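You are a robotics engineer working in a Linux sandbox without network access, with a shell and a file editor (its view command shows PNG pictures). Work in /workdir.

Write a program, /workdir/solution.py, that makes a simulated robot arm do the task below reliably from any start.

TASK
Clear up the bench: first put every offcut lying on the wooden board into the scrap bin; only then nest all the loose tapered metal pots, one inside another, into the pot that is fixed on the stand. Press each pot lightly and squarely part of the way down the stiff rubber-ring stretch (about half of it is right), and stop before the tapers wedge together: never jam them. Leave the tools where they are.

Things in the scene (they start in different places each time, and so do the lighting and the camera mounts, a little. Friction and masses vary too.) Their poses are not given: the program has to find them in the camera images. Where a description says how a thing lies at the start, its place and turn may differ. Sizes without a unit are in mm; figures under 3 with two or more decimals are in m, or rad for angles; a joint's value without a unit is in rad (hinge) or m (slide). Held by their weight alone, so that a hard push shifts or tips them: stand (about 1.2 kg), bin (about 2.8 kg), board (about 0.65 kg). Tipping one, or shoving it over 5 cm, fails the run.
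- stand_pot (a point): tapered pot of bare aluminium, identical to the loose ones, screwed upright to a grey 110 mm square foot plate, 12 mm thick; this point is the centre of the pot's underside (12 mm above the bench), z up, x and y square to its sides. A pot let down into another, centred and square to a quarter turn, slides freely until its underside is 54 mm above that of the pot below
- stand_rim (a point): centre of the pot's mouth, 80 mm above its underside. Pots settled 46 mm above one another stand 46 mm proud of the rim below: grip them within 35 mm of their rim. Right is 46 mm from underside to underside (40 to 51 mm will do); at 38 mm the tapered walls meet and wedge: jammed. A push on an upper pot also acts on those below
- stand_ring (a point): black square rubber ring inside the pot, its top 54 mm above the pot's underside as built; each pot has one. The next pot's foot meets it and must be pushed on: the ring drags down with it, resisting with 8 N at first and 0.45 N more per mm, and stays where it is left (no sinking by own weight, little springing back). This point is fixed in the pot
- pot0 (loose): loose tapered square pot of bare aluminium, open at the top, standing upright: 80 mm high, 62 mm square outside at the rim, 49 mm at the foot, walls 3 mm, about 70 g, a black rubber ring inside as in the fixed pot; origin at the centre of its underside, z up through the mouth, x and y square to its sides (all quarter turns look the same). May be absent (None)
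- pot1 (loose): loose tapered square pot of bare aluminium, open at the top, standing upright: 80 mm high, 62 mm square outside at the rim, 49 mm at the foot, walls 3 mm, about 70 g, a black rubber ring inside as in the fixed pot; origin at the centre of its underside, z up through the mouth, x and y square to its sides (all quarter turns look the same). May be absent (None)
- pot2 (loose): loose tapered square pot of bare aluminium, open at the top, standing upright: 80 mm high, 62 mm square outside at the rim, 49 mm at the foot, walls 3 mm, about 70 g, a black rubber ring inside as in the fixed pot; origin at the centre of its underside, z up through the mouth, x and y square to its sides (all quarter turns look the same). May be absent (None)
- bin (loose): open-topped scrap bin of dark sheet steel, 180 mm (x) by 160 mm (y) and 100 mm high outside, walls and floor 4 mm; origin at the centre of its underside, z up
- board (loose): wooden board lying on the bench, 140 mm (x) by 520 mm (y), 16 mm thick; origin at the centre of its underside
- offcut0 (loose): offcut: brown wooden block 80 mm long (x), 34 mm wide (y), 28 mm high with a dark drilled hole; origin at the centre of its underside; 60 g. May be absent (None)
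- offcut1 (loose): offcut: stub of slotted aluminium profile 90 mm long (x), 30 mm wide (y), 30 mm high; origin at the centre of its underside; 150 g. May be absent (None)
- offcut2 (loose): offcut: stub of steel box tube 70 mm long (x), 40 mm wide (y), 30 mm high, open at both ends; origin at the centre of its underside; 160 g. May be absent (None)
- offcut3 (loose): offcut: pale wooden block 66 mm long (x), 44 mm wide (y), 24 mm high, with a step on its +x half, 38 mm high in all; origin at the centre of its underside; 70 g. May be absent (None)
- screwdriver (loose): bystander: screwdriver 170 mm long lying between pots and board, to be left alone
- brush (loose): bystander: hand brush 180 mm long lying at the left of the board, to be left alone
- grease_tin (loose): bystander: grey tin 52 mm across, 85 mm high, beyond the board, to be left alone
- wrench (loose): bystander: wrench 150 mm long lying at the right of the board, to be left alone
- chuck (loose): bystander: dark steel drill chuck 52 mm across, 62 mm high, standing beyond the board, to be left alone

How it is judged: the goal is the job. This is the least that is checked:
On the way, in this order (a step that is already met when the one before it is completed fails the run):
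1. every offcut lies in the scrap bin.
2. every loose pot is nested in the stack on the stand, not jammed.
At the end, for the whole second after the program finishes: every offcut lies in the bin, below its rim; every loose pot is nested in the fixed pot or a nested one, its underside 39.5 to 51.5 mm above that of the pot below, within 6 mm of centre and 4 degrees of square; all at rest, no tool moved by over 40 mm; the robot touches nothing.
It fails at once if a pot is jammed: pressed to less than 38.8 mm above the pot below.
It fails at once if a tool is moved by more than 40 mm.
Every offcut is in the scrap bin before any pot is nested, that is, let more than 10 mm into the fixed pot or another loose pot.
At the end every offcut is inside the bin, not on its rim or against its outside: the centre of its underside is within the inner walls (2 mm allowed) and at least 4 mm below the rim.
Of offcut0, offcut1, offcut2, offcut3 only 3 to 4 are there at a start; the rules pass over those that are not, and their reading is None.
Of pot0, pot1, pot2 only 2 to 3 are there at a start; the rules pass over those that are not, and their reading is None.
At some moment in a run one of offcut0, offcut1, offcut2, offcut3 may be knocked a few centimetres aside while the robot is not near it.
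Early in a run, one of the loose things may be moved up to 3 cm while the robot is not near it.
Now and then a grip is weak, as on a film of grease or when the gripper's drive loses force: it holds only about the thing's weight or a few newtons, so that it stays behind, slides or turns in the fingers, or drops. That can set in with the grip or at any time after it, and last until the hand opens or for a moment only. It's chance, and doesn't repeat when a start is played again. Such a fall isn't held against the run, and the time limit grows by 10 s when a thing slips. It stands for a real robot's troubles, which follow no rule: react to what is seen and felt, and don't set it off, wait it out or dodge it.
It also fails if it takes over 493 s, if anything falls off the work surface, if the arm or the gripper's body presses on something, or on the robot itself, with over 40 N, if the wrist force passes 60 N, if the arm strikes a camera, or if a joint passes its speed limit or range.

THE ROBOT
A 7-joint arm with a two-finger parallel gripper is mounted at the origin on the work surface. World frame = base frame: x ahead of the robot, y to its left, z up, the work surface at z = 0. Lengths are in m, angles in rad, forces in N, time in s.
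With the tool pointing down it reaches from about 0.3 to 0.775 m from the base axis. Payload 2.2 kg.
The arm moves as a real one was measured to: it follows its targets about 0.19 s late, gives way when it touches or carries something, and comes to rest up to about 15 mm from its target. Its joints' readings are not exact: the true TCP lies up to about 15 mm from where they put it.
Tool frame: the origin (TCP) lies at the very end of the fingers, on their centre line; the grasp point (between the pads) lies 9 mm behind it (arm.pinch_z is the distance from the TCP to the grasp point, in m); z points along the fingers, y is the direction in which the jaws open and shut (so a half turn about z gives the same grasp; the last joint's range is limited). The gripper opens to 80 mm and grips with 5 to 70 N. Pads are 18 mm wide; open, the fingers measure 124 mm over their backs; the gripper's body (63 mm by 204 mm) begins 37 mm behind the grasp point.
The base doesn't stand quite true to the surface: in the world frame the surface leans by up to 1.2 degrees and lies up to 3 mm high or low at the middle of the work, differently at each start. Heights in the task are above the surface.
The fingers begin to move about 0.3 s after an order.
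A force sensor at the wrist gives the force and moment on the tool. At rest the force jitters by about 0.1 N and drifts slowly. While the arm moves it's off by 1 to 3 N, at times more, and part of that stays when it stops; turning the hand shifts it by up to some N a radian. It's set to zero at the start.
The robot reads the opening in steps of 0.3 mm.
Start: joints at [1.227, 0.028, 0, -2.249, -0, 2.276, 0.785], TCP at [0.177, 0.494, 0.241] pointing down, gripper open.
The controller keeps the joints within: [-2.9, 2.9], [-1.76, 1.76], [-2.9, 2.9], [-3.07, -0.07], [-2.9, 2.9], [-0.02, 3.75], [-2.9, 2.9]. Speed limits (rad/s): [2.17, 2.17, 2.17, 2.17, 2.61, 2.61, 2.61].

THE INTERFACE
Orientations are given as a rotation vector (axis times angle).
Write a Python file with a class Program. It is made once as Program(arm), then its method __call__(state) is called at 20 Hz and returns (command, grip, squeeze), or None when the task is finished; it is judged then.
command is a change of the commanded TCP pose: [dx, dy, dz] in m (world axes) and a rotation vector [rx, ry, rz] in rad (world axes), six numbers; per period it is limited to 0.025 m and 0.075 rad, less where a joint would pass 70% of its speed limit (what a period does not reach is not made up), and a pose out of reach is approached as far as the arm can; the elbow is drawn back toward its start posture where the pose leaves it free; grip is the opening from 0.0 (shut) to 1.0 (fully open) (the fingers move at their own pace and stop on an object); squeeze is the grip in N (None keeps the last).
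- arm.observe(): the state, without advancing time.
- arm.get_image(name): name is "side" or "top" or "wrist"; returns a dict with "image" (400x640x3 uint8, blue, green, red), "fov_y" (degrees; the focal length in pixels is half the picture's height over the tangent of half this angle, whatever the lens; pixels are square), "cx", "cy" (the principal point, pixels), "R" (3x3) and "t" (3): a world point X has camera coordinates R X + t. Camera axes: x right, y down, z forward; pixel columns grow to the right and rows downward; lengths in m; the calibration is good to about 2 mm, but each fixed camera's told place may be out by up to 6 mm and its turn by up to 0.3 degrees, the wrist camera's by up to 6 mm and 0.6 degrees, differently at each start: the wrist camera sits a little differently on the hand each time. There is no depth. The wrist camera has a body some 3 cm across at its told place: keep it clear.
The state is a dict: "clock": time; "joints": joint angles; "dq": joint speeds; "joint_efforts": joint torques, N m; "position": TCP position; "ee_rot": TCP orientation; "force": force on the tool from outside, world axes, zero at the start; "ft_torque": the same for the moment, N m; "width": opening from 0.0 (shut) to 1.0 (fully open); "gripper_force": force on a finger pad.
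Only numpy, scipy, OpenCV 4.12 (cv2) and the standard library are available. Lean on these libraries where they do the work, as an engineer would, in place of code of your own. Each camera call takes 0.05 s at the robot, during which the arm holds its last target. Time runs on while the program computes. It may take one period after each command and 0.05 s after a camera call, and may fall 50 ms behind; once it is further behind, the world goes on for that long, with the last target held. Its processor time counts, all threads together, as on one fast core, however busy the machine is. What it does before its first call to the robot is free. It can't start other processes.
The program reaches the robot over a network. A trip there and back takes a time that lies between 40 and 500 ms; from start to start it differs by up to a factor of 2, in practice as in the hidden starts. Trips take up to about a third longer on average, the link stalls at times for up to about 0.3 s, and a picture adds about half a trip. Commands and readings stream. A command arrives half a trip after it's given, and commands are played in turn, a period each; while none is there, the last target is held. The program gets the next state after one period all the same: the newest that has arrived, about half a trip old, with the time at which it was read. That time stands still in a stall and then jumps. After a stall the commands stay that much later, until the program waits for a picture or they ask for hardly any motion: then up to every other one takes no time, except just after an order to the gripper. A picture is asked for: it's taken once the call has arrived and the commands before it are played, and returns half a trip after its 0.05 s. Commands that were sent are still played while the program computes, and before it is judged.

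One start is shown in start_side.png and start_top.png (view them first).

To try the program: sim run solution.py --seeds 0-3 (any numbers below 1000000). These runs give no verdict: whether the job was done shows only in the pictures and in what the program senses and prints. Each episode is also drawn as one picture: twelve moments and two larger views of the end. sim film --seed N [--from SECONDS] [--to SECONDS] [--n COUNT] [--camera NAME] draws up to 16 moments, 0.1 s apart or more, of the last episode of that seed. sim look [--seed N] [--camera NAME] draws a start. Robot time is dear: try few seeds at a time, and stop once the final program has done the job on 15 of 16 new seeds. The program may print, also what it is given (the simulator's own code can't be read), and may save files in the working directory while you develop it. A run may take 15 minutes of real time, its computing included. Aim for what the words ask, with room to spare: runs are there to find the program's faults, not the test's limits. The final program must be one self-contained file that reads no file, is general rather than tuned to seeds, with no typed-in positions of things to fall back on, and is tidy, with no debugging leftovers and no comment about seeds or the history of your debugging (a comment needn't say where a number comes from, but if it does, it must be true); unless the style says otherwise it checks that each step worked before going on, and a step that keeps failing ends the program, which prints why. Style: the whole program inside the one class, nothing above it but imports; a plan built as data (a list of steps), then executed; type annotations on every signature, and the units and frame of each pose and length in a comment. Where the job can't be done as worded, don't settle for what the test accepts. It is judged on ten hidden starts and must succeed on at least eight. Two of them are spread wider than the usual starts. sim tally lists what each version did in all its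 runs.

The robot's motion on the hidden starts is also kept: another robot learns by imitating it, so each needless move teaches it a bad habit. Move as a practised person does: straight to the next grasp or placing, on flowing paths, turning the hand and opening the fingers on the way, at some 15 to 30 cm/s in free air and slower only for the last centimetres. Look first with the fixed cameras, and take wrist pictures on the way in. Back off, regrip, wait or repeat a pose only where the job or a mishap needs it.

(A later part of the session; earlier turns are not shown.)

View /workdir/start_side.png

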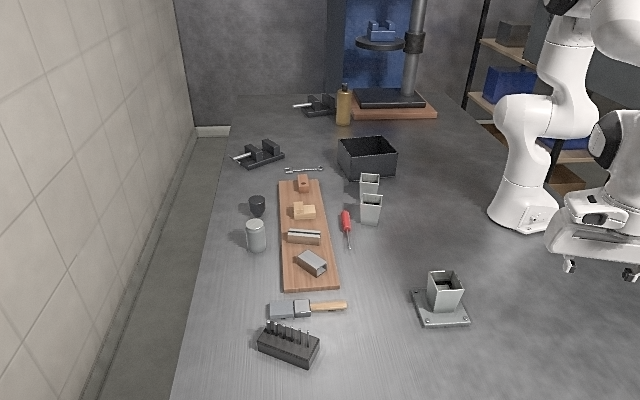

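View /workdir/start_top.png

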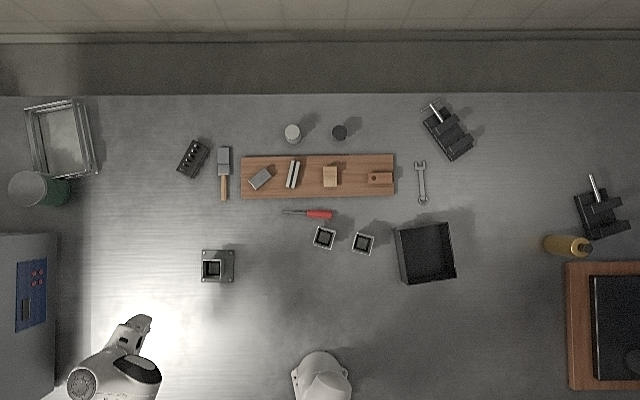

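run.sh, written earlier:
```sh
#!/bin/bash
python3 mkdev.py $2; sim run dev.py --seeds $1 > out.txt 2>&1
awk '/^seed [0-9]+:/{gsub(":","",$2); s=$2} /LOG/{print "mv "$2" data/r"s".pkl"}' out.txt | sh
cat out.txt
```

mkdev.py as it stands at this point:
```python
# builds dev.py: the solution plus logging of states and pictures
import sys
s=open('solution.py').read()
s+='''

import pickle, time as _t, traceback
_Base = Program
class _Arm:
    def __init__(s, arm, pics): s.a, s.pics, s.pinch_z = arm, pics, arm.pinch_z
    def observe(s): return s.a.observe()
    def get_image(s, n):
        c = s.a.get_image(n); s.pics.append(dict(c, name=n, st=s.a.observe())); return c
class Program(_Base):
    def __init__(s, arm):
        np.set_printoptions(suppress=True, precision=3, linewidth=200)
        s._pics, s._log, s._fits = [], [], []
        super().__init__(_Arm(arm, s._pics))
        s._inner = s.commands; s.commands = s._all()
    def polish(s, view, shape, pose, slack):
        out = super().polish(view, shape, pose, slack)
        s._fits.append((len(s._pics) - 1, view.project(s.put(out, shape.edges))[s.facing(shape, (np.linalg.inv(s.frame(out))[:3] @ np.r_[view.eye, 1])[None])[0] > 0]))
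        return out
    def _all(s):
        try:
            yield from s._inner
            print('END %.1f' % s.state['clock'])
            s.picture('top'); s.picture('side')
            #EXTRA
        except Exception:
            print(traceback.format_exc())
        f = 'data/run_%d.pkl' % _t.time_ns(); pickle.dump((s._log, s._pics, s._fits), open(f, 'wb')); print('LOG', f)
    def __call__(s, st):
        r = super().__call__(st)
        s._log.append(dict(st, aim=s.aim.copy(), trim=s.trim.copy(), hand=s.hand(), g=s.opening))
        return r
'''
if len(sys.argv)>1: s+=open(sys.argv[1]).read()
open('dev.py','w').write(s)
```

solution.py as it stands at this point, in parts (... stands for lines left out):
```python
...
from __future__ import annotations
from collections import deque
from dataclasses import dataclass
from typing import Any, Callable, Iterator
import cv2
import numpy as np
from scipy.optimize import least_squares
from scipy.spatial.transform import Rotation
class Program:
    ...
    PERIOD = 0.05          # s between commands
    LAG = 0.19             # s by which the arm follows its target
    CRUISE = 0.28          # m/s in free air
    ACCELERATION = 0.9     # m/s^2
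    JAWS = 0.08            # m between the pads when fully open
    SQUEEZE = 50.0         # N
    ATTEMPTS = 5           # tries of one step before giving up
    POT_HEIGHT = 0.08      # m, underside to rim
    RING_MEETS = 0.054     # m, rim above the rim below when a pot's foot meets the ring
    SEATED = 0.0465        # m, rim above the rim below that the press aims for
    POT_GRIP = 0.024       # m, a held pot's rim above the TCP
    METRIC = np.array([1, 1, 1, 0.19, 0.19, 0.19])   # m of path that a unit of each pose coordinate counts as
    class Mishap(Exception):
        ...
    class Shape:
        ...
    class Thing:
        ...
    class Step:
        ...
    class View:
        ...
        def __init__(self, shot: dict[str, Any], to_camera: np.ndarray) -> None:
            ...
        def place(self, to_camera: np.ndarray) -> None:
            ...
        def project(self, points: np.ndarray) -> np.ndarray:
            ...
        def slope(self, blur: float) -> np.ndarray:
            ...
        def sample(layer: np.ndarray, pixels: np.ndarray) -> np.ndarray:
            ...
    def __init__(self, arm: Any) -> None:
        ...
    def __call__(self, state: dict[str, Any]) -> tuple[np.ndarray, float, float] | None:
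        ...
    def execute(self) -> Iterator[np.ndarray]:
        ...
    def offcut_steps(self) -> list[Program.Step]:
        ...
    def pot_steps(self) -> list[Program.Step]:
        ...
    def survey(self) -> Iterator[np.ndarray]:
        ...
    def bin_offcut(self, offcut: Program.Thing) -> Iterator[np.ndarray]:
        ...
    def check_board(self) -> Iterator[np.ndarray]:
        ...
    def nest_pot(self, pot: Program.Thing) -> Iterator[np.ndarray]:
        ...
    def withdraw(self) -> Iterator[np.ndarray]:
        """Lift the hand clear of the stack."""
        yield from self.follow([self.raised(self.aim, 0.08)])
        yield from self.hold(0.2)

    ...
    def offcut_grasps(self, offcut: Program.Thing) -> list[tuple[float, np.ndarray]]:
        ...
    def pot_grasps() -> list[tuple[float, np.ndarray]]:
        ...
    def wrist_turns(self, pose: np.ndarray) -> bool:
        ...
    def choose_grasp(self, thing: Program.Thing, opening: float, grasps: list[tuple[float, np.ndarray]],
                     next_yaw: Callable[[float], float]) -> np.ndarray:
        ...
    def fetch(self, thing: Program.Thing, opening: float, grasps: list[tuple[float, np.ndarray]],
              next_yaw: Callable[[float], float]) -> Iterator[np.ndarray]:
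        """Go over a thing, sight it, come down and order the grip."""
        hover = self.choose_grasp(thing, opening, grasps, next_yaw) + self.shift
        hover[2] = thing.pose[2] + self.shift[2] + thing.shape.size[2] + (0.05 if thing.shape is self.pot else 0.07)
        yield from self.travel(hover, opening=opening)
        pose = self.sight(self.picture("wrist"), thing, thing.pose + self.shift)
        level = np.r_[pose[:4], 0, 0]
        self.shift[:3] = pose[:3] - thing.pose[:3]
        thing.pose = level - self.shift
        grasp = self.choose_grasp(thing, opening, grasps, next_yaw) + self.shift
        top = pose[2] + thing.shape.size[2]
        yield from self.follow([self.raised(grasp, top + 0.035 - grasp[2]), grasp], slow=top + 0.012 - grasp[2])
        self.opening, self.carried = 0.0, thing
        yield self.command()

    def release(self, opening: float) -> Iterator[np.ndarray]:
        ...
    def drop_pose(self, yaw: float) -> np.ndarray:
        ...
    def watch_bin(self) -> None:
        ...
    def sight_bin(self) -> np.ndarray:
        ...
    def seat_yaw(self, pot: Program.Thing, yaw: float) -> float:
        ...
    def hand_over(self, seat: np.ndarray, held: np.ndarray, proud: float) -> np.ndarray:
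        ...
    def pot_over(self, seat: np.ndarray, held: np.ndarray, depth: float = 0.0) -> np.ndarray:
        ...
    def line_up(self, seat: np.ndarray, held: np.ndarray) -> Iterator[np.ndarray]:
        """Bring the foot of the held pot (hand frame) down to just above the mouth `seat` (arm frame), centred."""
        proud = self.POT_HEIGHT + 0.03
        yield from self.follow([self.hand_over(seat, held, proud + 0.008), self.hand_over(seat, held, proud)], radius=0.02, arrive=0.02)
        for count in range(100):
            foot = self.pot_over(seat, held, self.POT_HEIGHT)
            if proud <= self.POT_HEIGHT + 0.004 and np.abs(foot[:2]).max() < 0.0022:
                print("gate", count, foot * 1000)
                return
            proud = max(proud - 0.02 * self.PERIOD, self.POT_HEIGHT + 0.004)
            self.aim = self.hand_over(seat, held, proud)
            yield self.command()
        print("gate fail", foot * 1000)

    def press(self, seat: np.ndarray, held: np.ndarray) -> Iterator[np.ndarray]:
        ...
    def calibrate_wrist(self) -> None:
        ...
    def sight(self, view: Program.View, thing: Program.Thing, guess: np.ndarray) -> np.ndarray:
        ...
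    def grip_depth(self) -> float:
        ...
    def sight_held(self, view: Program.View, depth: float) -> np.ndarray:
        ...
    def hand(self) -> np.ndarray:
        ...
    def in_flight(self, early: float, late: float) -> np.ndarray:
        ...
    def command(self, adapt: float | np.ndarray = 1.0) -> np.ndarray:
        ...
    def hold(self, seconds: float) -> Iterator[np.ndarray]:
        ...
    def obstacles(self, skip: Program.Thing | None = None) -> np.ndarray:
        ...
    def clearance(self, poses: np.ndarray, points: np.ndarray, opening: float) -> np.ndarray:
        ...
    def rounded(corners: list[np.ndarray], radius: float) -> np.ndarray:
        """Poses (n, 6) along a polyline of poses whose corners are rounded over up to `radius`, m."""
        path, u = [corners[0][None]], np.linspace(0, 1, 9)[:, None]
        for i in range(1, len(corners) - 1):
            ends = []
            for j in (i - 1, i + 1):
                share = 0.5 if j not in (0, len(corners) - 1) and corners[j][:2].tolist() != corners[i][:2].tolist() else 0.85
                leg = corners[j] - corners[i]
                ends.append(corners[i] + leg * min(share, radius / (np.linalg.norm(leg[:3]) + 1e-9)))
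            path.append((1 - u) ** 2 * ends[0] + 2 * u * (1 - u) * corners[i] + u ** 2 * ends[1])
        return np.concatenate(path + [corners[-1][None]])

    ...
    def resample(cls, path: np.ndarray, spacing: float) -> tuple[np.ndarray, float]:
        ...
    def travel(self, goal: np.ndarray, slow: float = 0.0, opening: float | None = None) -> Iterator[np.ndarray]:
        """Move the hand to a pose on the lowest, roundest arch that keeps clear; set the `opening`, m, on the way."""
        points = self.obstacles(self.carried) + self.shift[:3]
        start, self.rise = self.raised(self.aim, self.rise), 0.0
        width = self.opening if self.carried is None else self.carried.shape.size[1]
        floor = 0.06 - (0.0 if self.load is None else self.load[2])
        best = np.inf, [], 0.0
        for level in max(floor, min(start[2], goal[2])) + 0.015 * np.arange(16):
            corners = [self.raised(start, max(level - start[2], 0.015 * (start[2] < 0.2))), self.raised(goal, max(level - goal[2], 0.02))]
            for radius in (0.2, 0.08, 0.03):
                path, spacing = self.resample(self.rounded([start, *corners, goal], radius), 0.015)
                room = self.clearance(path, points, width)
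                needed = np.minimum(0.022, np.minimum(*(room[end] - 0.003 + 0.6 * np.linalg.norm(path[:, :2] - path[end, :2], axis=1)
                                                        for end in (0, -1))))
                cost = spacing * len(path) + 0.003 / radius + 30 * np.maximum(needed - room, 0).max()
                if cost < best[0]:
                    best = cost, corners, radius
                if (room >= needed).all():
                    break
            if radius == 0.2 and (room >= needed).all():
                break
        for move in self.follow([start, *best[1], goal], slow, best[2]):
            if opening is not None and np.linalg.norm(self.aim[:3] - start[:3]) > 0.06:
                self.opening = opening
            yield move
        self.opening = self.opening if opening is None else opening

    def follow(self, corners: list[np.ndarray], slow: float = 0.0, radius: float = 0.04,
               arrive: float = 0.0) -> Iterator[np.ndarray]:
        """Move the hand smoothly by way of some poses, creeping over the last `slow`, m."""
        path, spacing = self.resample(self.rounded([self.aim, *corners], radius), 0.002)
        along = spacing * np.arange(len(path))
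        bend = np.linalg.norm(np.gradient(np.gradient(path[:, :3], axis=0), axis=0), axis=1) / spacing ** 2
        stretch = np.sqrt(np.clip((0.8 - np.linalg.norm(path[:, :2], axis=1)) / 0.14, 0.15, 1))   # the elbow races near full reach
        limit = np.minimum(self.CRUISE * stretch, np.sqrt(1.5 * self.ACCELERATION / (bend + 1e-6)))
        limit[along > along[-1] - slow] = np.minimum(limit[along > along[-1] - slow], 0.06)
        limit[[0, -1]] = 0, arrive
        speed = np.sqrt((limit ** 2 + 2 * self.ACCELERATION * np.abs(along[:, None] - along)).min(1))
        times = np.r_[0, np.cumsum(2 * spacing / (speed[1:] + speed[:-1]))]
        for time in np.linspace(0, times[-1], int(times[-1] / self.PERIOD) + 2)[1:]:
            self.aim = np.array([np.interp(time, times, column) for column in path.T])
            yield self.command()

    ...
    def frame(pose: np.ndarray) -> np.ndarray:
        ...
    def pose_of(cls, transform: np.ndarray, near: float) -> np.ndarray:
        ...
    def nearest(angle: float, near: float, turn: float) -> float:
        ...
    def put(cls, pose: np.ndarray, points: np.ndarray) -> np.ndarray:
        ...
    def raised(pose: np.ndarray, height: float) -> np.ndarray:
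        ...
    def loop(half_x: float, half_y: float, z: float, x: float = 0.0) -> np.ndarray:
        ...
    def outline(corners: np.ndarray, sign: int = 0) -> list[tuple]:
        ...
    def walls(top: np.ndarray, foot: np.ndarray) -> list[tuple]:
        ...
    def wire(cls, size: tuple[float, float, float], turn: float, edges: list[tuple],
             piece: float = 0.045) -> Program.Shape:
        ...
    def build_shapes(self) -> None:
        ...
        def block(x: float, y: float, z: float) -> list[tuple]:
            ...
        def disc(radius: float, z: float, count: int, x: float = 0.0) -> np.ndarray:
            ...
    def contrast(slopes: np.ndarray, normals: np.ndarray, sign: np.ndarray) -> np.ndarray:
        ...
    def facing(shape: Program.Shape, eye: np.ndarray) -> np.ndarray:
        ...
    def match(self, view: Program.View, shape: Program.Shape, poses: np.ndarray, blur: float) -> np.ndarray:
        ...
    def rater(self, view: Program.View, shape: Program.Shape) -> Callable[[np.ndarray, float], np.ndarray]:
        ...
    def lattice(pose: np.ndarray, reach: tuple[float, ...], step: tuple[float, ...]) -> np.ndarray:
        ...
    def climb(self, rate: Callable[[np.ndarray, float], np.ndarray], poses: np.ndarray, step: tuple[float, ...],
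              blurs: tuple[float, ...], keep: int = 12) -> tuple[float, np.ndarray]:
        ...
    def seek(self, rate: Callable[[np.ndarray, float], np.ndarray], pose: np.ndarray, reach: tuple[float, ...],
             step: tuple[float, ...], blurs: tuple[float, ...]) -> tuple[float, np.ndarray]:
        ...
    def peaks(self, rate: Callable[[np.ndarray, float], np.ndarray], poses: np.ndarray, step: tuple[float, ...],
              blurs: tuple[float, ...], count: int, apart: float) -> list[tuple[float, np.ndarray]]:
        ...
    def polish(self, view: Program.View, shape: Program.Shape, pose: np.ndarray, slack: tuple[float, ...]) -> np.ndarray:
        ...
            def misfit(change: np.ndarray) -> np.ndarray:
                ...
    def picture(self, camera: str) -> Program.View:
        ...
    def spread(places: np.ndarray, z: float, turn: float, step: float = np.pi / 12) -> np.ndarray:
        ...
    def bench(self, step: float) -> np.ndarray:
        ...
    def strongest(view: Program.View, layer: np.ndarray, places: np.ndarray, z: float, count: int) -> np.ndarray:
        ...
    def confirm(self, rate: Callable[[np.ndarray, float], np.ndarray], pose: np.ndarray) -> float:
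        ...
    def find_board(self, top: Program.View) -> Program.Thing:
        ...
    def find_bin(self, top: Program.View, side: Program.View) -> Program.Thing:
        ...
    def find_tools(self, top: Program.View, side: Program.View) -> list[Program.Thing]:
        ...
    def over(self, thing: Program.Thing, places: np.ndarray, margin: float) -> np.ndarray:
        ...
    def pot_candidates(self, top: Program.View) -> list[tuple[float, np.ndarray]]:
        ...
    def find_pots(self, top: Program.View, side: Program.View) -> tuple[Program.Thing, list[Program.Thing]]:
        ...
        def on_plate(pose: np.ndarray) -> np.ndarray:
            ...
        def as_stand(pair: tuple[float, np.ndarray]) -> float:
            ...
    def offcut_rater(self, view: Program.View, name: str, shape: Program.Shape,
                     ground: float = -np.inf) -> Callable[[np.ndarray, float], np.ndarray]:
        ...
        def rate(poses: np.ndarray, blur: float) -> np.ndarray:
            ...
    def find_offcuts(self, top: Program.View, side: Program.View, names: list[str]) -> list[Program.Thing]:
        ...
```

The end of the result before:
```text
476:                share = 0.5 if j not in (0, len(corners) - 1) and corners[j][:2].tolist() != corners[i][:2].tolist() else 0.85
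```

```bash
cd /workdir; python3 - <<'E'
s=open('solution.py').read()
s=s.replace("share = 0.5 if j not in (0, len(corners) - 1) and corners[j][:2].tolist() != corners[i][:2].tolist() else 0.85","share = 0.85 if j in (0, len(corners) - 1) else 0.5")
s=s.replace("start, self.rise = self.raised(self.aim, self.rise), 0.0","start, upward, self.rise = self.raised(self.aim, self.rise), 0.015 * (self.rise > 0), 0.0")
s=s.replace("0.015 * (start[2] < 0.2)","upward")
s=s.replace("best = np.inf, [], 0.0","best = np.inf, np.array([goal])")
s=s.replace('''                path, spacing = self.resample(self.rounded([start, *corners, goal], radius), 0.015)
''','''                arch = self.rounded([start, *corners, goal], radius)
                path, spacing = self.resample(arch, 0.015)
''').replace("best = cost, corners, radius","best = cost, arch")
s=s.replace("self.follow([start, *best[1], goal], slow, best[2])","self.follow(best[1], slow)")
s=s.replace('''def follow(self, corners: list[np.ndarray], slow: float = 0.0, radius: float = 0.04,
               arrive: float = 0.0)''','''def follow(self, poses: np.ndarray, slow: float = 0.0, arrive: float = 0.0)''')
s=s.replace('''"""Move the hand smoothly by way of some poses, creeping over the last `slow`, m."""
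        path, spacing = self.resample(self.rounded([self.aim, *corners], radius), 0.002)''','''"""Move the hand along poses (n, 6), creeping over the last `slow`, m, and ending at speed `arrive`, m/s."""
        path, spacing = self.resample(np.vstack([self.aim, poses]), 0.002)''')
s=s.replace("self.follow([self.raised(grasp, top + 0.035 - grasp[2]), grasp], slow=","self.follow(self.rounded([self.aim, self.raised(grasp, top + 0.035 - grasp[2]), grasp], 0.04), slow=")
s=s.replace("self.follow([self.raised(self.aim, 0.08)])","self.follow(self.raised(self.aim, 0.08))")
s=s.replace("self.follow([self.hand_over(seat, held, proud + 0.008), self.hand_over(seat, held, proud)], radius=0.02, arrive=0.02)","self.follow(self.rounded([self.aim, self.hand_over(seat, held, proud + 0.012),\n                                             self.hand_over(seat, held, proud)], 0.03), arrive=0.02)")
s=s.replace("proud = self.POT_HEIGHT + 0.03\n","proud = self.POT_HEIGHT + 0.028\n")
s=s.replace("np.linspace(0, 1, 9)[:, None]","np.linspace(0, 1, 25)[:, None]")
open('solution.py','w').write(s)
s=open('mkdev.py').read()
s=s.replace("#EXTRA","yield from s._inspect()").replace("    def __call__(s, st):",'''    def _inspect(s):
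        if not hasattr(s, 'stack') or s.carried is not None: return
        top = s.stack.pose + s.shift; n = round((s.stack.pose[2] - .092) / .046)
        yaw = s.nearest(top[3], np.arctan2(top[1], top[0]), np.pi / 2); top[3] = yaw
        d = np.array([np.cos(yaw), np.sin(yaw)])
        g = np.r_[top[:2] + .04 * d, top[2] + .045, yaw, -.25 * d[1], .25 * d[0]]
        yield from s.follow(s.raised(s.aim, .02)); yield from s.travel(g); yield from s.hold(.3)
        v = s.picture('wrist')
        r, p = s.seek(s.rater(v, s.mouth), top, (.012, .012, .016, .08), (.002, .002, .004, .04), (2., 1., .7))
        p = s.polish(v, s.mouth, p, (.01, .01, .01, .1, .01, .01)); zs = [p[2]]; rs = [r]
        rim, mid = s.loop(.031, .031, 0), s.loop(.0282, .0282, -.035); up = np.array([0, 0, 1.])
        inner = s.loop(.028, .028, 0); w = s.walls(rim, mid)
        sh = s.wire((0, 0, 0), 0, s.outline(rim)[:1] + [w[0], w[2]] + s.outline(inner, -1)[:1], .021)
        for k in range(n):
            q = p.copy(); q[2] = zs[-1] - .046
            r, q = s.seek(s.rater(v, sh), q, (.001, .002, .01, .04), (.0005, .0005, .001, .02), (1.3, .7, .7))
            q = s.polish(v, sh, q, (.001, .002, .01, .03, .003, .003)); zs.append(q[2]); rs.append(r)
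        print('INSPECT spacing top->down', -np.diff(zs) * 1000, 'ratings', np.array(rs), 'top', (p - top) * 1000)
    def __call__(s, st):''')
open('mkdev.py','w').write(s)
E
time ./run.sh 2-5 | cut -c1-130
```

```text
seed 2: ran (69.93 s, 1.41 s of it while the program computed)
  peaks (forces smoothed over 0.04 s; joint_speed as a share of its limit): {'wrist_N': 31.5, 'joint_speed': 0.48}
  printed:
    Found 3 loose pots and the drilled block, profile, tube.
      1.7 s  done: survey the bench
    sight drilled block 0.47 [  4.4 -13.6   8.3   9.  -90.3   2.1]
    bin 0.7757513523101807 0.7868142127990723 [0. 0. 0. 0. 0. 0.]
    binsight 0.4907275140285492 [-0.006 -0.014 -0.002  0.015  0.     0.   ]
     10.9 s  done: bin the drilled block
    sight profile 0.69 [-2.8  2.6 -4.   8.1 -2.5 -3.2]
    bin 0.7850542068481445 0.7868142127990723 [ 0.     0.     0.    -0.025  0.     0.   ]
     18.9 s  done: bin the profile
    sight tube 0.69 [ -3.2  -4.3  -0.6 -10.6 -30.    0. ]
    bin 0.8122652769088745 0.7868142127990723 [0. 0. 0. 0. 0. 0.]
     25.0 s  done: bin the tube
     25.0 s  done: check that the board is clear
    sight pot 3 0.5 [ 11.4  11.8 -20.1  -9.1  20.2   7.5]
    sight stack 0.6 [ -5.9 -10.   -0.8 -25.6 -39.8  -0.1]
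    held 0.39 [  7.1   0.1  40.7   7.9   2.3 -13.8] 43.5
    gate 24 [-1.574  1.141 23.265]
      33.75 cmd 84.0 now 103.3 F [0.1 0.1 0.6] [-2.   0.3] [-1.6  1.1] 56.6
      33.95 cmd 80.0 now 103.0 F [-0.3 -0.9  3.3] [-1.5  0.4] [-1.3  1.1] 56.6
      34.15 cmd 76.0 now 102.7 F [-0.7 -1.   5.9] [-0.9  0.2] [-0.8  0.6] 56.6
      34.35 cmd 72.0 now 102.5 F [-1.1 -1.1  8.1] [-0.3 -0.4] [-0.2 -0.3] 56.6
      34.55 cmd 68.0 now 102.3 F [-1.7 -1.1 10.1] [ 0.2 -0.8] [ 0.3 -1.1] 56.6
      34.75 cmd 64.0 now 102.1 F [-2.2 -1.5 11.9] [ 0.6 -0.8] [ 0.5 -1.2] 56.6
      34.95 cmd 60.0 now 101.8 F [-2.6 -1.2 14. ] [ 1.4 -1.2] [ 1.4 -2. ] 56.6
      35.15 cmd 56.0 now 101.7 F [-3.4 -1.6 16.2] [ 1.6 -1.2] [ 1.6 -2. ] 56.6
    held 0.36 [11.1 -0.2 38.8  1.7 -5.6 66.4] 40.7
    after [10.288 -1.947 96.874]
     36.1 s  done: nest pot 3
    sight pot 2 0.47 [  1.2  -9.8 -16.4 -81.3  16.    8.3]
    sight stack 0.18 [  10.3    3.8   -4.2 -133.9    1.9    1. ]
    held 0.41 [11.1 -0.6 43.2  4.7 -3.4 57.8] 45.0
    gate 27 [-2.003  0.089 14.247]
      45.96 cmd 84.0 now 94.2 F [-0.1  0.4 -1. ] [-1.2  0.1] [-2.   0.1] 56.1
      46.16 cmd 80.0 now 85.8 F [-0.2  0.5 -1.6] [0.5 1.3] [-0.3  1.6] 56.1
      46.36 cmd 76.0 now 81.1 F [-0.3  1.9 -3.6] [1.2 1.9] [0.4 2.3] 56.1
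      46.56 cmd 72.0 now 79.5 F [-0.8  1.6 -2.2] [0.7 1.4] [0.  1.9] 56.1
      46.76 cmd 68.0 now 79.3 F [-1.2  0.6 -0.2] [0.5 0.6] [0.  0.9] 56.1
      46.96 cmd 64.0 now 79.0 F [-1.5 -0.2  1.8] [ 0.1 -0.5] [-0.2 -0.3] 56.1
      47.16 cmd 60.0 now 78.7 F [-1.9 -0.5  3.8] [-0.1 -1.1] [-0.4 -1.1] 56.1
      47.36 cmd 56.0 now 78.5 F [-2.3 -1.4  5.7] [-0.3 -1.4] [-0.5 -1.6] 56.1
      47.56 cmd 52.0 now 78.2 F [-2.6 -2.3  8.1] [-0.4 -2. ] [-0.6 -2.3] 56.1
      47.76 cmd 48.0 now 77.8 F [-2.7 -2.2  9.5] [-0.1 -2.5] [-0.1 -3. ] 56.1
      47.96 cmd 44.0 now 77.5 F [-2.6 -2.1 11.6] [ 0.7 -3. ] [ 1.  -3.8] 56.1
      48.16 cmd 40.0 now 77.2 F [-2.6 -2.8 13.6] [ 1.  -3.2] [ 1.3 -4.1] 56.1
      48.36 cmd 37.0 now 76.9 F [-2.6 -3.2 15.4] [ 0.9 -3.2] [ 1.3 -4.2] 56.1
    held 0.44 [ 9.7 -0.6 43.9  5.6  3.  12.3] 43.2
    after [-1.213 -3.37  77.032]
     49.3 s  done: nest pot 2
    sight pot 1 0.5 [-6.2 -5.1  0.2 -6.9 21.9  6.5]
    sight stack 0.22 [-13.5  -4.9 -18.9 -96.3  -0.4  -0.8]
    held 0.36 [ 8.8  0.2 47.7  7.3 -1.4  2.8] 45.0
    gate 27 [-2.042 -1.715 12.586]
      60.38 cmd 84.0 now 92.6 F [ 0.  -0.2  0.1] [-1.  -1.5] [-2.  -1.7] 56.1
      60.58 cmd 80.0 now 88.5 F [ 0.3 -0.   0. ] [-0.2 -1.4] [-1.4 -1.8] 56.1
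      60.77 cmd 76.0 now 85.7 F [ 0.3 -0.  -0.2] [-0.7 -2. ] [-2.1 -2.4] 56.1
      60.98 cmd 72.0 now 84.1 F [ 0.1 -0.1  0.2] [-0.5 -2.6] [-1.7 -3.1] 56.1
      61.17 cmd 68.0 now 80.5 F [ 0.3 -0.4 -0.1] [ 0.6 -2.8] [-0.2 -3.3] 56.1
      61.38 cmd 64.0 now 76.2 F [0.4 0.  0.1] [ 1.6 -2.6] [ 1. -3.] 56.1
      61.58 cmd 60.0 now 72.1 F [ 0.3 -0.3  0.2] [ 1.5 -1.9] [ 0.9 -2.2] 56.1
      61.77 cmd 56.0 now 68.2 F [ 0.2  0.  -0.1] [ 1.1 -1.3] [ 0.4 -1.6] 56.1
      61.98 cmd 52.0 now 64.3 F [0.2 0.1 0.1] [ 0.7 -1.1] [ 0.1 -1.4] 56.1
      62.17 cmd 48.0 now 60.3 F [ 0.3 -0.1 -0.1] [ 0.1 -1. ] [-0.3 -1.2] 56.1
      62.38 cmd 44.0 now 56.3 F [ 0.2  0.  -0.1] [-0.3 -0.8] [-0.6 -1. ] 56.1
      62.58 cmd 40.0 now 52.4 F [ 0.4 -0.   0.1] [-0.4 -0.4] [-0.8 -0.6] 56.1
      62.77 cmd 37.5 now 48.5 F [ 0.2 -0.2 -0. ] [-0.3 -0.2] [-0.6 -0.3] 56.1
    held 0.33 [ 8.7  0.2 48.   5.2  0.8 11.4] 47.7
    after [-0.347 -0.308 40.273]
     63.7 s  done: nest pot 1
     64.5 s  done: withdraw
    END 64.5
    INSPECT spacing top->down [51.384 59.81  49.59 ] ratings [0.161 0.16  0.164 0.156] top [   8.984   -9.964  -11.883 -163.929   
    LOG data/run_1799221330906936232.pkl
seed 3: ran (65.9 s, 1.33 s of it while the program computed)
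  peaks (forces smoothed over 0.04 s; joint_speed as a share of its limit): {'wrist_N': 16.5, 'joint_speed': 0.48}
  printed:
    Found 2 loose pots and the profile, drilled block, tube, stepped block.
      1.9 s  done: survey the bench
    sight tube 0.7 [  7.5  -2.5   5.6 -13.3  -4.6  -4.4]
    bin 0.8140044212341309 0.8136278390884399 [0. 0. 0. 0. 0. 0.]
    binsight 0.45241138339042664 [-0.    -0.006 -0.004  0.     0.     0.   ]
     11.4 s  done: bin the tube
    sight profile 0.72 [  1.7  -1.6  -2.8 -12.3  -1.6 -27.7]
    bin 0.8150808811187744 0.8136278390884399 [0. 0. 0. 0. 0. 0.]
     19.7 s  done: bin the profile
    sight stepped block 0.46 [ -3.3  -1.7 -14.4  50.9   3.9 -89.4]
    bin 0.82308030128479 0.8136278390884399 [0. 0. 0. 0. 0. 0.]
     26.8 s  done: bin the stepped block
    sight drilled block 0.42 [-4.4  1.1 19.8 18.3  1.2  0.1]
    bin 0.6254624128341675 0.8136278390884399 [ 0.     0.003  0.    -0.025  0.     0.   ]
     33.3 s  done: bin the drilled block
     33.3 s  done: check that the board is clear
    sight pot 1 0.67 [  5.5   4.9 -10.1 -32.8  -4.6  -6.2]
    sight stack 0.66 [  2.   -0.   -2.1 -24.6  -6.4  -6.7]
    held 0.48 [  4.    0.   22.2  -4.5 -25.5   9. ] 21.8
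    gate 28 [-1.007  2.179 12.652]
      41.31 cmd 84.0 now 92.6 F [ 0.2  0.  -0. ] [-1.5  1.5] [-1.   2.2] 60.1
      41.51 cmd 80.0 now 88.3 F [-0.2 -0.  -0.2] [0.2 1.6] [0.8 2.3] 60.1
      41.71 cmd 76.0 now 85.2 F [-0.2  0.1 -0.3] [0.2 1.6] [0.7 2.3] 60.1
      41.91 cmd 72.0 now 84.1 F [-0.2 -0.   0. ] [-0.2  0.8] [0.2 1.4] 60.1
      42.11 cmd 68.0 now 81.0 F [-0.2  0.1 -0.1] [-0.7 -0.2] [-0.3  0.2] 60.1
      42.31 cmd 64.0 now 76.7 F [-0.2  0.  -0.3] [-0.3 -0.7] [-0.  -0.3] 60.1
      42.51 cmd 60.0 now 72.7 F [ 0.1  0.2 -0.3] [ 0.1 -0.7] [ 0.3 -0.3] 60.1
      42.71 cmd 56.0 now 68.8 F [-0.1  0.2 -0. ] [ 0.3 -0.7] [ 0.5 -0.3] 60.1
      42.91 cmd 52.0 now 65.0 F [-0.   0.2 -0.3] [ 0.4 -0.8] [ 0.6 -0.4] 60.1
      43.10 cmd 48.0 now 61.3 F [-0.2  0.4 -0.4] [ 0.8 -0.9] [ 1.  -0.6] 60.1
      43.31 cmd 44.0 now 57.3 F [-0.5  0.6  0.4] [ 1.2 -0.7] [ 1.4 -0.4] 60.1
      43.51 cmd 40.0 now 56.1 F [-2.8 -1.4  5.8] [ 1.6 -0.6] [ 1.7 -0.3] 60.1
      43.71 cmd 37.0 now 56.0 F [-3.5 -1.6  7.7] [ 1.6 -0.5] [ 1.7 -0.3] 60.1
      43.91 cmd 35.0 now 55.2 F [-3.8 -1.2  8.6] [ 1.6 -0.3] [ 1.9 -0.3] 60.1
      44.11 cmd 33.0 now 53.6 F [-4.2 -1.3 10.3] [1.8 0. ] [ 2.1 -0.3] 60.1
      44.31 cmd 31.0 now 52.8 F [-4.6 -1.4 11.2] [1.8 0.2] [ 2.3 -0.2] 60.1
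      44.51 cmd 29.0 now 52.1 F [-5.1 -1.4 12.2] [1.9 0.3] [ 2.3 -0.2] 60.1
      44.71 cmd 27.3 now 51.2 F [-5.3 -1.6 12.8] [2.  0.3] [ 2.4 -0.2] 60.1
      44.91 cmd 26.0 now 50.3 F [-5.3 -1.3 13.3] [2.  0.3] [ 2.5 -0.2] 60.1
      45.11 cmd 24.9 now 49.3 F [-5.8 -1.5 13.9] [2.1 0.4] [ 2.6 -0.1] 60.1
      45.31 cmd 23.9 now 48.6 F [-5.9 -1.4 14.5] [2.2 0.4] [ 2.7 -0.1] 60.1
      45.51 cmd 22.9 now 47.9 F [-6.2 -1.2 15. ] [2.3 0.5] [ 2.7 -0.1] 60.1
    held 0.43 [  3.4  -0.   23.2 -10.2 -14.5  90. ] 22.2
    after [ 1.884  0.368 48.206]
     46.4 s  done: nest pot 1
    sight pot 2 0.66 [   0.3   -3.2   -0.3 -103.5   -9.1   -1. ]
    sight stack 0.67 [ -0.4   1.7  -0.3  -0.3  -7.1 -20.8]
    held 0.51 [ 2.1 -0.  22.1  2.2 -8.3 17.1] 23.4
    gate 25 [-2.097  1.337 15.337]
      54.54 cmd 84.0 now 95.3 F [-0.  -0.1 -0.2] [-2.5  0.1] [-2.1  1.3] 59.8
      54.74 cmd 80.0 now 91.1 F [-0.1  0.1 -0.2] [ 0.2 -0.1] [0.8 1. ] 59.8
      54.94 cmd 76.0 now 87.3 F [-0.2 -0.1 -0. ] [ 1.4 -0.5] [2.  0.5] 59.8
      55.14 cmd 72.0 now 84.4 F [-0.2  0.1 -0.3] [ 1.3 -1.2] [ 1.8 -0.2] 59.8
      55.34 cmd 68.0 now 81.2 F [-0.   0.1 -0. ] [ 1.3 -2.1] [ 1.7 -1.2] 59.8
      55.54 cmd 64.0 now 77.0 F [-0.3  0.1 -0.2] [ 1.  -2.3] [ 1.4 -1.6] 59.8
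      55.74 cmd 60.0 now 72.8 F [-0.2  0.  -0.1] [ 0.7 -1.9] [ 0.9 -1.5] 59.8
      55.94 cmd 56.0 now 68.8 F [-0.1  0.3 -0. ] [ 0.4 -1.3] [ 0.6 -0.9] 59.8
      56.14 cmd 52.0 now 65.2 F [-0.2  0.3 -0.1] [ 0.6 -0.8] [ 0.8 -0.4] 59.8
      56.34 cmd 48.0 now 61.5 F [-0.2  0.5 -0.2] [ 0.9 -0.7] [ 1.1 -0.3] 59.8
      56.54 cmd 44.0 now 57.7 F [-0.4  0.8  0.1] [ 1.2 -0.6] [ 1.4 -0.4] 59.8
      56.74 cmd 40.0 now 55.4 F [-1.5  0.2  3.7] [ 1.8 -0.4] [ 2.1 -0.3] 59.8
      56.94 cmd 37.0 now 55.4 F [-2.3 -0.3  6.7] [ 1.8 -0.4] [ 2.1 -0.3] 59.8
      57.14 cmd 35.0 now 55.1 F [-3.1 -0.7  9.1] [ 1.8 -0.3] [ 2.2 -0.3] 59.8
      57.34 cmd 33.0 now 54.5 F [-3.6 -0.4 10.7] [ 1.7 -0. ] [ 2.3 -0.3] 59.8
      57.54 cmd 31.0 now 53.7 F [-3.7 -0.4 11.3] [1.7 0.1] [ 2.4 -0.2] 59.8
      57.74 cmd 29.0 now 52.5 F [-3.7 -0.3 11.8] [1.9 0.2] [ 2.5 -0.2] 59.8
      57.94 cmd 27.2 now 51.3 F [-3.9 -0.1 12.2] [2.  0.3] [ 2.6 -0.1] 59.8
      58.14 cmd 25.9 now 50.1 F [-4.2 -0.  12.8] [2.1 0.3] [2.7 0. ] 59.8
      58.34 cmd 24.8 now 49.0 F [-4.6  0.2 13.5] [2.3 0.4] [2.8 0.1] 59.8
      58.54 cmd 23.8 now 48.1 F [-5.   0.4 14. ] [2.3 0.4] [2.9 0.2] 59.8
    held 0.5 [ 1.9 -0.  22.5  1.  -3.  42.6] 22.1
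    after [ 2.307  0.447 47.433]
     59.5 s  done: nest pot 2
     60.3 s  done: withdraw
    END 60.3
    INSPECT spacing top->down [57.052 41.283] ratings [0.503 0.22  0.167] top [-11.238   1.701 -11.577  11.767 -24.937  22.859]
    LOG data/run_1799221299234003015.pkl
seed 4: ran (70.32 s, 1.16 s of it while the program computed)
  peaks (forces smoothed over 0.04 s; joint_speed as a share of its limit): {'wrist_N': 14.78, 'joint_speed': 0.41}
  printed:
    Found 2 loose pots and the profile, tube, stepped block.
      2.4 s  done: survey the bench
    sight profile 0.75 [  7.6  -7.8   6.2 -12.5   1.6  -1.3]
    bin 0.8353979587554932 0.8274229764938354 [-0.008  0.015  0.     0.     0.     0.   ]
    binsight 0.44280049204826355 [ 0.011 -0.006  0.008  0.015  0.     0.   ]
     12.3 s  done: bin the profile
    sight tube 0.65 [ 1.7 -5.   0.7 42.9 -4.2  1. ]
    bin 0.831764817237854 0.8274229764938354 [0. 0. 0. 0. 0. 0.]
     20.8 s  done: bin the tube
    sight stepped block 0.45 [-2.   0.6 -8.  44.5  8.3  2.9]
    bin 0.8270689249038696 0.8274229764938354 [0. 0. 0. 0. 0. 0.]
     30.2 s  done: bin the stepped block
     30.2 s  done: check that the board is clear
    sight pot 2 0.66 [ -0.2   2.   10.1 -23.7 -19.5  -3.2]
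    sight stack 0.76 [ -7.   -2.2   2.8 -40.4  -8.6   3.6]
    held 0.45 [ 2.   0.  28.5 -0.1  5.3 29.8] 28.0
    gate 40 [0.075 2.003 4.868]
      40.60 cmd 84.0 now 84.9 F [-0.  -0.1 -0.1] [0.4 0.8] [0.1 2. ] 59.1
      40.78 cmd 80.0 now 84.8 F [-0.  -0.1  0.2] [0.8 0.4] [0.5 1.2] 59.1
      41.00 cmd 76.0 now 84.5 F [-0.1  0.   0.1] [0.9 0.4] [0.6 1.1] 59.1
      41.19 cmd 72.0 now 84.1 F [-0.1  0.2  0. ] [0.8 0.4] [0.5 1.1] 59.1
      41.40 cmd 68.0 now 83.3 F [ 0.1 -0.1  0.3] [0.8 0.1] [0.4 0.8] 59.1
      41.60 cmd 64.0 now 79.9 F [0.1 0.1 0.1] [ 1.1 -0.3] [0.8 0.2] 59.1
      41.79 cmd 60.0 now 75.7 F [-0.   0.2 -0. ] [ 1.6 -0.5] [ 1.3 -0.2] 59.1
      42.00 cmd 56.0 now 71.5 F [-0.1 -0.   0.4] [ 2.  -0.6] [ 1.7 -0.5] 59.1
      42.19 cmd 52.0 now 67.7 F [-0.1 -0.1  0.1] [ 2.  -0.6] [ 1.7 -0.5] 59.1
      42.40 cmd 48.0 now 63.6 F [-0.1  0.1  0.3] [ 1.7 -0.4] [ 1.3 -0.2] 59.1
      42.60 cmd 44.0 now 59.7 F [-0.   0.   0.2] [ 1.4 -0.2] [0.9 0. ] 59.1
      42.80 cmd 40.0 now 55.7 F [0.3 0.1 0.4] [ 1.1 -0.1] [0.6 0. ] 59.1
      43.00 cmd 36.5 now 55.3 F [-0.6  1.2  3.8] [1.5 0. ] [1.3 0.1] 59.1
      43.20 cmd 34.5 now 55.2 F [-1.2  2.1  6.5] [1.7 0.1] [1.5 0.1] 59.1
      43.40 cmd 32.5 now 54.7 F [-1.6  2.3  8.1] [1.6 0.2] [1.6 0.2] 59.1
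      43.59 cmd 30.5 now 53.9 F [-1.2  2.1  8.8] [1.4 0.3] [1.6 0.2] 59.1
      43.79 cmd 28.5 now 53.5 F [-1.   2.3  9.4] [1.3 0.4] [1.6 0.3] 59.1
      43.99 cmd 26.5 now 53.0 F [-0.9  2.1  9.8] [1.3 0.5] [1.6 0.3] 59.1
      44.19 cmd 24.5 now 52.5 F [-0.7  2.5 10.6] [1.2 0.5] [1.7 0.4] 59.1
      44.39 cmd 22.6 now 52.0 F [-1.2  2.8 11.5] [1.3 0.6] [1.7 0.4] 59.1
      44.59 cmd 20.8 now 51.5 F [-1.   2.8 12.1] [1.3 0.6] [1.7 0.5] 59.1
      44.79 cmd 19.4 now 50.4 F [-1.1  3.1 12.6] [1.3 0.8] [1.8 0.6] 59.1
      45.00 cmd 18.4 now 49.4 F [-1.2  3.4 13.3] [1.3 0.8] [1.8 0.7] 59.1
      45.20 cmd 17.4 now 48.6 F [-1.2  3.3 13.6] [1.3 0.9] [1.9 0.8] 59.1
      45.39 cmd 16.4 now 47.9 F [-1.2  3.2 14.1] [1.4 1. ] [1.9 0.9] 59.1
    held 0.41 [ 2.1  0.1 29.2  4.4 -2.6 77.9] 28.5
    after [ 1.573  1.226 47.53 ]
     46.5 s  done: nest pot 2
    sight pot 1 0.73 [  2.3   5.1  -1.6 -14.5  -2.2  -4.2]
    sight stack 0.75 [-2.3 -5.3  0.6 -3.1 -8.9  1.9]
    held 0.53 [ -1.7  -0.1  28.5  -1.8   2.1 -15. ] 28.0
    gate 44 [-1.154  1.983  5.818]
      58.48 cmd 84.0 now 85.8 F [-0.  -0.  -0.1] [-0.6  0.6] [-1.2  2. ] 59.1
      58.69 cmd 80.0 now 85.9 F [0.1 0.2 0.2] [0.2 0.4] [-0.2  1.3] 59.1
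      58.88 cmd 76.0 now 85.9 F [0.2 0.4 0.3] [0.6 0.1] [0.2 0.8] 59.1
      59.09 cmd 72.0 now 85.6 F [0.1 0.4 0.3] [0.6 0.1] [0.3 0.7] 59.1
      59.29 cmd 68.0 now 84.0 F [0.1 0.4 0.5] [0.9 0.2] [0.5 0.8] 59.1
      59.49 cmd 64.0 now 80.0 F [-0.   0.5  0.3] [ 1.3 -0.3] [0.9 0.3] 59.1
      59.69 cmd 60.0 now 75.8 F [0.5 0.4 0.2] [ 2.  -0.6] [ 1.6 -0.2] 59.1
      59.89 cmd 56.0 now 71.7 F [0.2 0.  0.1] [ 2.1 -0.7] [ 1.8 -0.5] 59.1
      60.08 cmd 52.0 now 68.0 F [0.2 0.2 0.3] [ 1.9 -0.6] [ 1.6 -0.4] 59.1
      60.29 cmd 48.0 now 63.9 F [0.1 0.4 0.2] [ 1.5 -0.3] [ 1.2 -0.1] 59.1
      60.48 cmd 44.0 now 60.1 F [-0.   0.3  0.3] [ 1.1 -0.1] [0.7 0.1] 59.1
      60.69 cmd 40.0 now 55.9 F [-0.   0.3  0.9] [ 0.8 -0. ] [0.3 0.2] 59.1
      60.88 cmd 37.0 now 55.7 F [-0.3  0.7  3.5] [ 1.2 -0.3] [ 0.9 -0.2] 59.1
      61.08 cmd 35.0 now 55.5 F [-0.8  1.1  5.7] [ 1.4 -0.5] [ 1.3 -0.6] 59.1
      61.28 cmd 33.0 now 55.4 F [-1.2  1.6  7.7] [ 1.6 -0.5] [ 1.7 -0.7] 59.1
      61.49 cmd 31.0 now 54.3 F [-1.2  1.3  8.4] [ 1.3 -0.4] [ 1.5 -0.6] 59.1
      61.68 cmd 29.0 now 53.7 F [-1.   1.1  8.9] [ 1.1 -0.4] [ 1.4 -0.5] 59.1
      61.88 cmd 27.0 now 53.0 F [-0.8  1.   9. ] [ 1.  -0.3] [ 1.3 -0.4] 59.1
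      62.09 cmd 25.0 now 51.8 F [-0.7  1.3  9.4] [ 0.9 -0.4] [ 1.3 -0.4] 59.1
      62.28 cmd 23.5 now 50.8 F [-1.   1.2 10. ] [ 1.  -0.4] [ 1.4 -0.4] 59.1
      62.48 cmd 22.3 now 49.7 F [-1.1  1.3 10.5] [ 1.  -0.4] [ 1.4 -0.4] 59.1
      62.68 cmd 21.3 now 48.6 F [-1.1  1.3 11. ] [ 1.  -0.4] [ 1.4 -0.4] 59.1
    held 0.42 [-1.7 -0.1 29.6 -0.7  1.7 53. ] 28.5
    after [ 1.154 -0.195 47.173]
     63.9 s  done: nest pot 1
     64.7 s  done: withdraw
    END 64.7
    INSPECT spacing top->down [51.282 42.444] ratings [0.628 0.266 0.238] top [ -0.608  -0.676  -0.69   -6.188 -28.735  21.582]
    LOG data/run_1799221305379038677.pkl
seed 5: ran (73.47 s, 1.36 s of it while the program computed)
  peaks (forces smoothed over 0.04 s; joint_speed as a share of its limit): {'wrist_N': 18.09, 'joint_speed': 0.53}
  printed:
    Found 3 loose pots and the profile, tube, drilled block.
      1.6 s  done: survey the bench
    sight drilled block 0.44 [10.2 -4.3 15.8 58.4  0.5 -9.9]
    bin 0.47987356781959534 0.5320886373519897 [0.    0.005 0.    0.075 0.    0.   ]
    binsight 0.4882526099681854 [ 0.012 -0.007  0.008  0.     0.     0.   ]
      9.7 s  done: bin the drilled block
    sight tube 0.7 [ -3.4  -6.   -7.7  -0.8 -16.8   5.8]
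    bin 0.7691953182220459 0.5320886373519897 [0.003 0.    0.    0.    0.    0.   ]
     16.2 s  done: bin the tube
    sight profile 0.77 [-1.3 -0.4 -3.1  0.3 -1.6 -6.8]
    bin 0.751105785369873 0.5320886373519897 [0.003 0.    0.    0.    0.    0.   ]
     24.2 s  done: bin the profile
     24.2 s  done: check that the board is clear
    sight pot 1 0.72 [ -2.6   4.4  -2.7  19.2  -5.5 -19.3]
    sight stack 0.75 [ -3.2  -9.   -3.3 -37.1  -7.1   0.1]
    held 0.51 [-1.1 -0.2 23.   0.5 17.8 -1.7] 23.4
    gate 45 [-2.194  1.641  4.682]
      34.36 cmd 84.0 now 84.7 F [-0.  -0.1 -0.1] [-1.   1.2] [-2.2  1.6] 59.8
      34.56 cmd 80.0 now 84.6 F [ 0.  -0.1 -0.1] [-0.1  0.3] [-1.1  0.7] 59.8
      34.75 cmd 76.0 now 84.6 F [-0.2 -0.1 -0.3] [ 0.6 -0.1] [-0.2  0.1] 59.8
      34.95 cmd 72.0 now 83.4 F [-0.2 -0.2 -0.2] [0.9 0.1] [0.3 0.3] 59.8
      35.16 cmd 68.0 now 79.3 F [-0.3 -0.1 -0.4] [0.7 0.6] [0.2 0.7] 59.8
      35.35 cmd 64.0 now 75.1 F [-0.  -0.3 -0.2] [0.8 0.8] [0.2 0.7] 59.8
      35.56 cmd 60.0 now 71.0 F [-0.1 -0.2 -0.1] [1.  0.8] [0.6 0.7] 59.8
      35.76 cmd 56.0 now 67.2 F [-0.3 -0.3 -0.3] [1.2 1. ] [0.9 0.7] 59.8
      35.95 cmd 52.0 now 63.4 F [-0.1 -0.1 -0.4] [1.2 1.1] [0.9 0.8] 59.8
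      36.16 cmd 48.0 now 59.2 F [ 0.1  0.2 -0.4] [0.8 1.1] [0.4 0.8] 59.8
      36.36 cmd 44.0 now 55.2 F [0.  0.3 0. ] [0.4 0.9] [-0.   0.7] 59.8
      36.55 cmd 40.0 now 53.6 F [-1.8  1.3  4.9] [0.2 1. ] [-0.2  0.7] 59.8
      36.76 cmd 37.0 now 53.5 F [-2.1  1.9  6.8] [0.2 1. ] [-0.1  0.7] 59.8
      36.96 cmd 35.0 now 53.2 F [-2.5  2.3  8.5] [0.1 0.9] [-0.1  0.7] 59.8
      37.15 cmd 33.0 now 52.4 F [-2.4  2.2  9. ] [-0.1  0.8] [-0.2  0.7] 59.8
      37.36 cmd 31.1 now 52.0 F [-2.5  2.2  9.8] [-0.2  0.7] [-0.2  0.7] 59.8
      37.56 cmd 29.4 now 51.7 F [-2.3  2.  10.3] [-0.3  0.6] [-0.2  0.7] 59.8
      37.76 cmd 27.7 now 51.4 F [-2.2  2.2 10.7] [-0.3  0.6] [-0.3  0.7] 59.8
      37.96 cmd 26.2 now 50.7 F [-2.3  2.3 11.4] [-0.4  0.5] [-0.4  0.7] 59.8
      38.16 cmd 25.1 now 49.9 F [-2.5  2.7 12. ] [-0.4  0.5] [-0.5  0.6] 59.8
      38.35 cmd 24.1 now 49.1 F [-2.5  2.7 12.3] [-0.5  0.4] [-0.6  0.6] 59.8
      38.56 cmd 23.1 now 48.5 F [-2.6  2.6 12.7] [-0.6  0.4] [-0.7  0.5] 59.8
      38.76 cmd 22.1 now 48.0 F [-2.8  2.7 12.8] [-0.6  0.3] [-0.8  0.5] 59.8
    held 0.45 [-1.1 -0.1 23.3  2.  11.3  9.7] 23.0
    after [-0.658  0.476 47.498]
     39.6 s  done: nest pot 1
    sight pot 3 0.71 [  -0.6    0.3    2.  -126.9   -4.4  -13.5]
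    sight stack 0.69 [ 0.5 -2.2 -1.1 -2.7 -5.8  2.2]
    held 0.58 [-1.8  0.  22.5 -0.8 14.3 -8.7] 23.4
    gate 32 [-1.934 -1.394  7.563]
      48.67 cmd 84.0 now 87.6 F [-0.1  0.  -0. ] [-1.  -0.8] [-1.9 -1.4] 59.8
      48.88 cmd 80.0 now 85.2 F [ 0.1  0.1 -0.1] [-0.6 -0.2] [-1.5 -0.6] 59.8
      49.07 cmd 76.0 now 85.2 F [ 0.1  0.1 -0. ] [-0.7  0.8] [-1.5  0.5] 59.8
      49.27 cmd 72.0 now 84.0 F [0.2 0.2 0. ] [-0.2  1.5] [-1.   1.5] 59.8
      49.47 cmd 68.0 now 80.3 F [0.3 0.1 0.1] [0.7 1.6] [-0.   1.7] 59.8
      49.67 cmd 64.0 now 76.0 F [ 0.2  0.2 -0.3] [1.5 1.7] [0.7 1.8] 59.8
      49.88 cmd 60.0 now 71.9 F [-0.2 -0.1  0.5] [1.7 1.6] [0.9 1.8] 59.8
      50.08 cmd 56.0 now 67.9 F [-0.1  0.   0.2] [1.3 1.4] [0.4 1.6] 59.8
      50.27 cmd 52.0 now 64.1 F [-0.4 -0.   0.1] [0.8 1.1] [-0.1  1.4] 59.8
      50.48 cmd 48.0 now 59.9 F [-0.3  0.   0.3] [0.3 0.9] [-0.6  1.2] 59.8
      50.67 cmd 44.0 now 56.0 F [-0.2  0.3 -0.1] [-0.1  0.8] [-0.8  1. ] 59.8
      50.87 cmd 40.0 now 54.4 F [-1.1  1.1  4.9] [-0.   0.8] [-0.6  0.9] 59.8
      51.08 cmd 37.0 now 54.3 F [-1.4  1.4  5.1] [0.  0.8] [-0.5  0.9] 59.8
      51.27 cmd 35.0 now 54.0 F [-1.7  2.1  7.7] [0.  0.8] [-0.4  0.9] 59.8
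      51.48 cmd 33.0 now 53.1 F [-1.8  2.1  8.2] [-0.3  0.7] [-0.5  0.9] 59.8
      51.67 cmd 31.0 now 52.6 F [-1.7  2.4  9. ] [-0.3  0.6] [-0.5  0.9] 59.8
      51.87 cmd 29.0 now 52.1 F [-1.6  2.3  9.3] [-0.4  0.6] [-0.5  0.8] 59.8
      52.07 cmd 27.3 now 51.3 F [-1.7  2.5  9.9] [-0.4  0.5] [-0.4  0.8] 59.8
      52.27 cmd 25.9 now 50.3 F [-1.9  2.4 10.6] [-0.3  0.5] [-0.4  0.8] 59.8
      52.47 cmd 24.9 now 49.4 F [-1.9  2.4 11.2] [-0.3  0.4] [-0.3  0.7] 59.8
      52.67 cmd 23.9 now 48.6 F [-1.9  2.4 11.4] [-0.3  0.4] [-0.4  0.7] 59.8
      52.88 cmd 22.9 now 48.4 F [-2.2  2.7 12.1] [-0.3  0.4] [-0.4  0.6] 59.8
      53.07 cmd 21.9 now 48.0 F [-2.1  2.7 12.1] [-0.4  0.4] [-0.5  0.6] 59.8
    held 0.49 [-1.7  0.  22.7  3.7  6.1 -5.6] 22.5
    after [-0.299  0.424 47.608]
     53.9 s  done: nest pot 3
    sight pot 2 0.68 [  2.9   0.7   3.   22.6   5.5 -18.9]
    sight stack 0.65 [-3.1 -2.6 -2.  -3.9 -7.9  2.1]
    held 0.51 [ -2.5   0.1  15.1  -0.   22.9 -10.5] 20.3
    gate 29 [-2.172 -1.675 10.861]
      63.83 cmd 84.0 now 90.8 F [-0.2  0.  -0.1] [-1.2 -0.8] [-2.2 -1.7] 60.8
      64.03 cmd 80.0 now 87.2 F [-0.1  0.4 -0.1] [ 0.3 -0.2] [-0.6 -1. ] 60.3
      64.22 cmd 76.0 now 85.9 F [-0.4 -0.  -0.2] [0.6 0.7] [-0.2  0.1] 60.3
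      64.42 cmd 72.0 now 84.7 F [-0.1  0.2  0.1] [1.1 1.7] [0.4 1.4] 60.3
      64.62 cmd 68.0 now 81.3 F [-0.1  0.1  1.1] [1.6 2. ] [1.  1.9] 60.3
      64.83 cmd 64.0 now 81.1 F [-0.8  0.7  4.1] [2.2 2.1] [1.7 2.3] 60.3
      65.03 cmd 60.0 now 80.7 F [-1.   0.9  6.4] [2.5 2.6] [2.2 3.1] 60.3
      65.22 cmd 56.0 now 80.3 F [-0.8  1.1  8.6] [2.7 3.2] [2.6 3.9] 60.3
      65.42 cmd 52.0 now 79.9 F [-0.9  1.3 10.9] [2.8 3.8] [2.9 4.8] 60.3
      65.62 cmd 48.0 now 79.1 F [-1.   1.3 12.3] [2.8 4.1] [3.  5.4] 60.3
      65.83 cmd 44.0 now 76.9 F [-1.3  1.4 13.2] [2.4 3.5] [2.6 4.8] 60.3
      66.03 cmd 40.0 now 74.9 F [-1.3  1.4 14. ] [1.8 2.9] [2.  4.4] 60.3
      66.22 cmd 37.0 now 72.8 F [-1.1  1.3 14.4] [1.2 2.4] [1.4 3.9] 60.3
      66.42 cmd 35.0 now 71.0 F [-0.5  1.  14.5] [0.7 2. ] [1.  3.6] 60.3
      66.62 cmd 33.0 now 69.5 F [-0.6  0.8 15. ] [0.5 1.7] [0.8 3.4] 60.3
      66.82 cmd 31.0 now 68.6 F [-0.4  0.8 15.4] [0.4 1.6] [0.7 3.2] 60.3
      67.03 cmd 29.0 now 67.3 F [-0.   1.  15.6] [0.3 1.6] [0.6 3. ] 60.3
      67.22 cmd 27.0 now 66.4 F [-0.1  0.9 16.6] [0.3 1.5] [0.7 2.7] 60.3
    held 0.42 [ -2.3   0.2  11.1   9.   33.8 -35.6] 15.1
    after [ 0.971  1.538 61.995]
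     68.1 s  done: nest pot 2
     69.0 s  done: withdraw
    END 69.0
    INSPECT spacing top->down [54.559 54.543 51.08 ] ratings [0.19  0.158 0.256 0.243] top [ 5.945  2.638  4.774 -5.34   4.182 -1.
    LOG data/run_1799221315576453743.pkl
seed 2 drawn, picture: /workdir/pics/film_46_2.png
seed 3 drawn, picture: /workdir/pics/film_46_3.png
seed 4 drawn, picture: /workdir/pics/film_46_4.png
seed 5 drawn, picture: /workdir/pics/film_46_5.png
4 run

real	2m48.073s
user	0m0.120s
sys	0m0.054s
```

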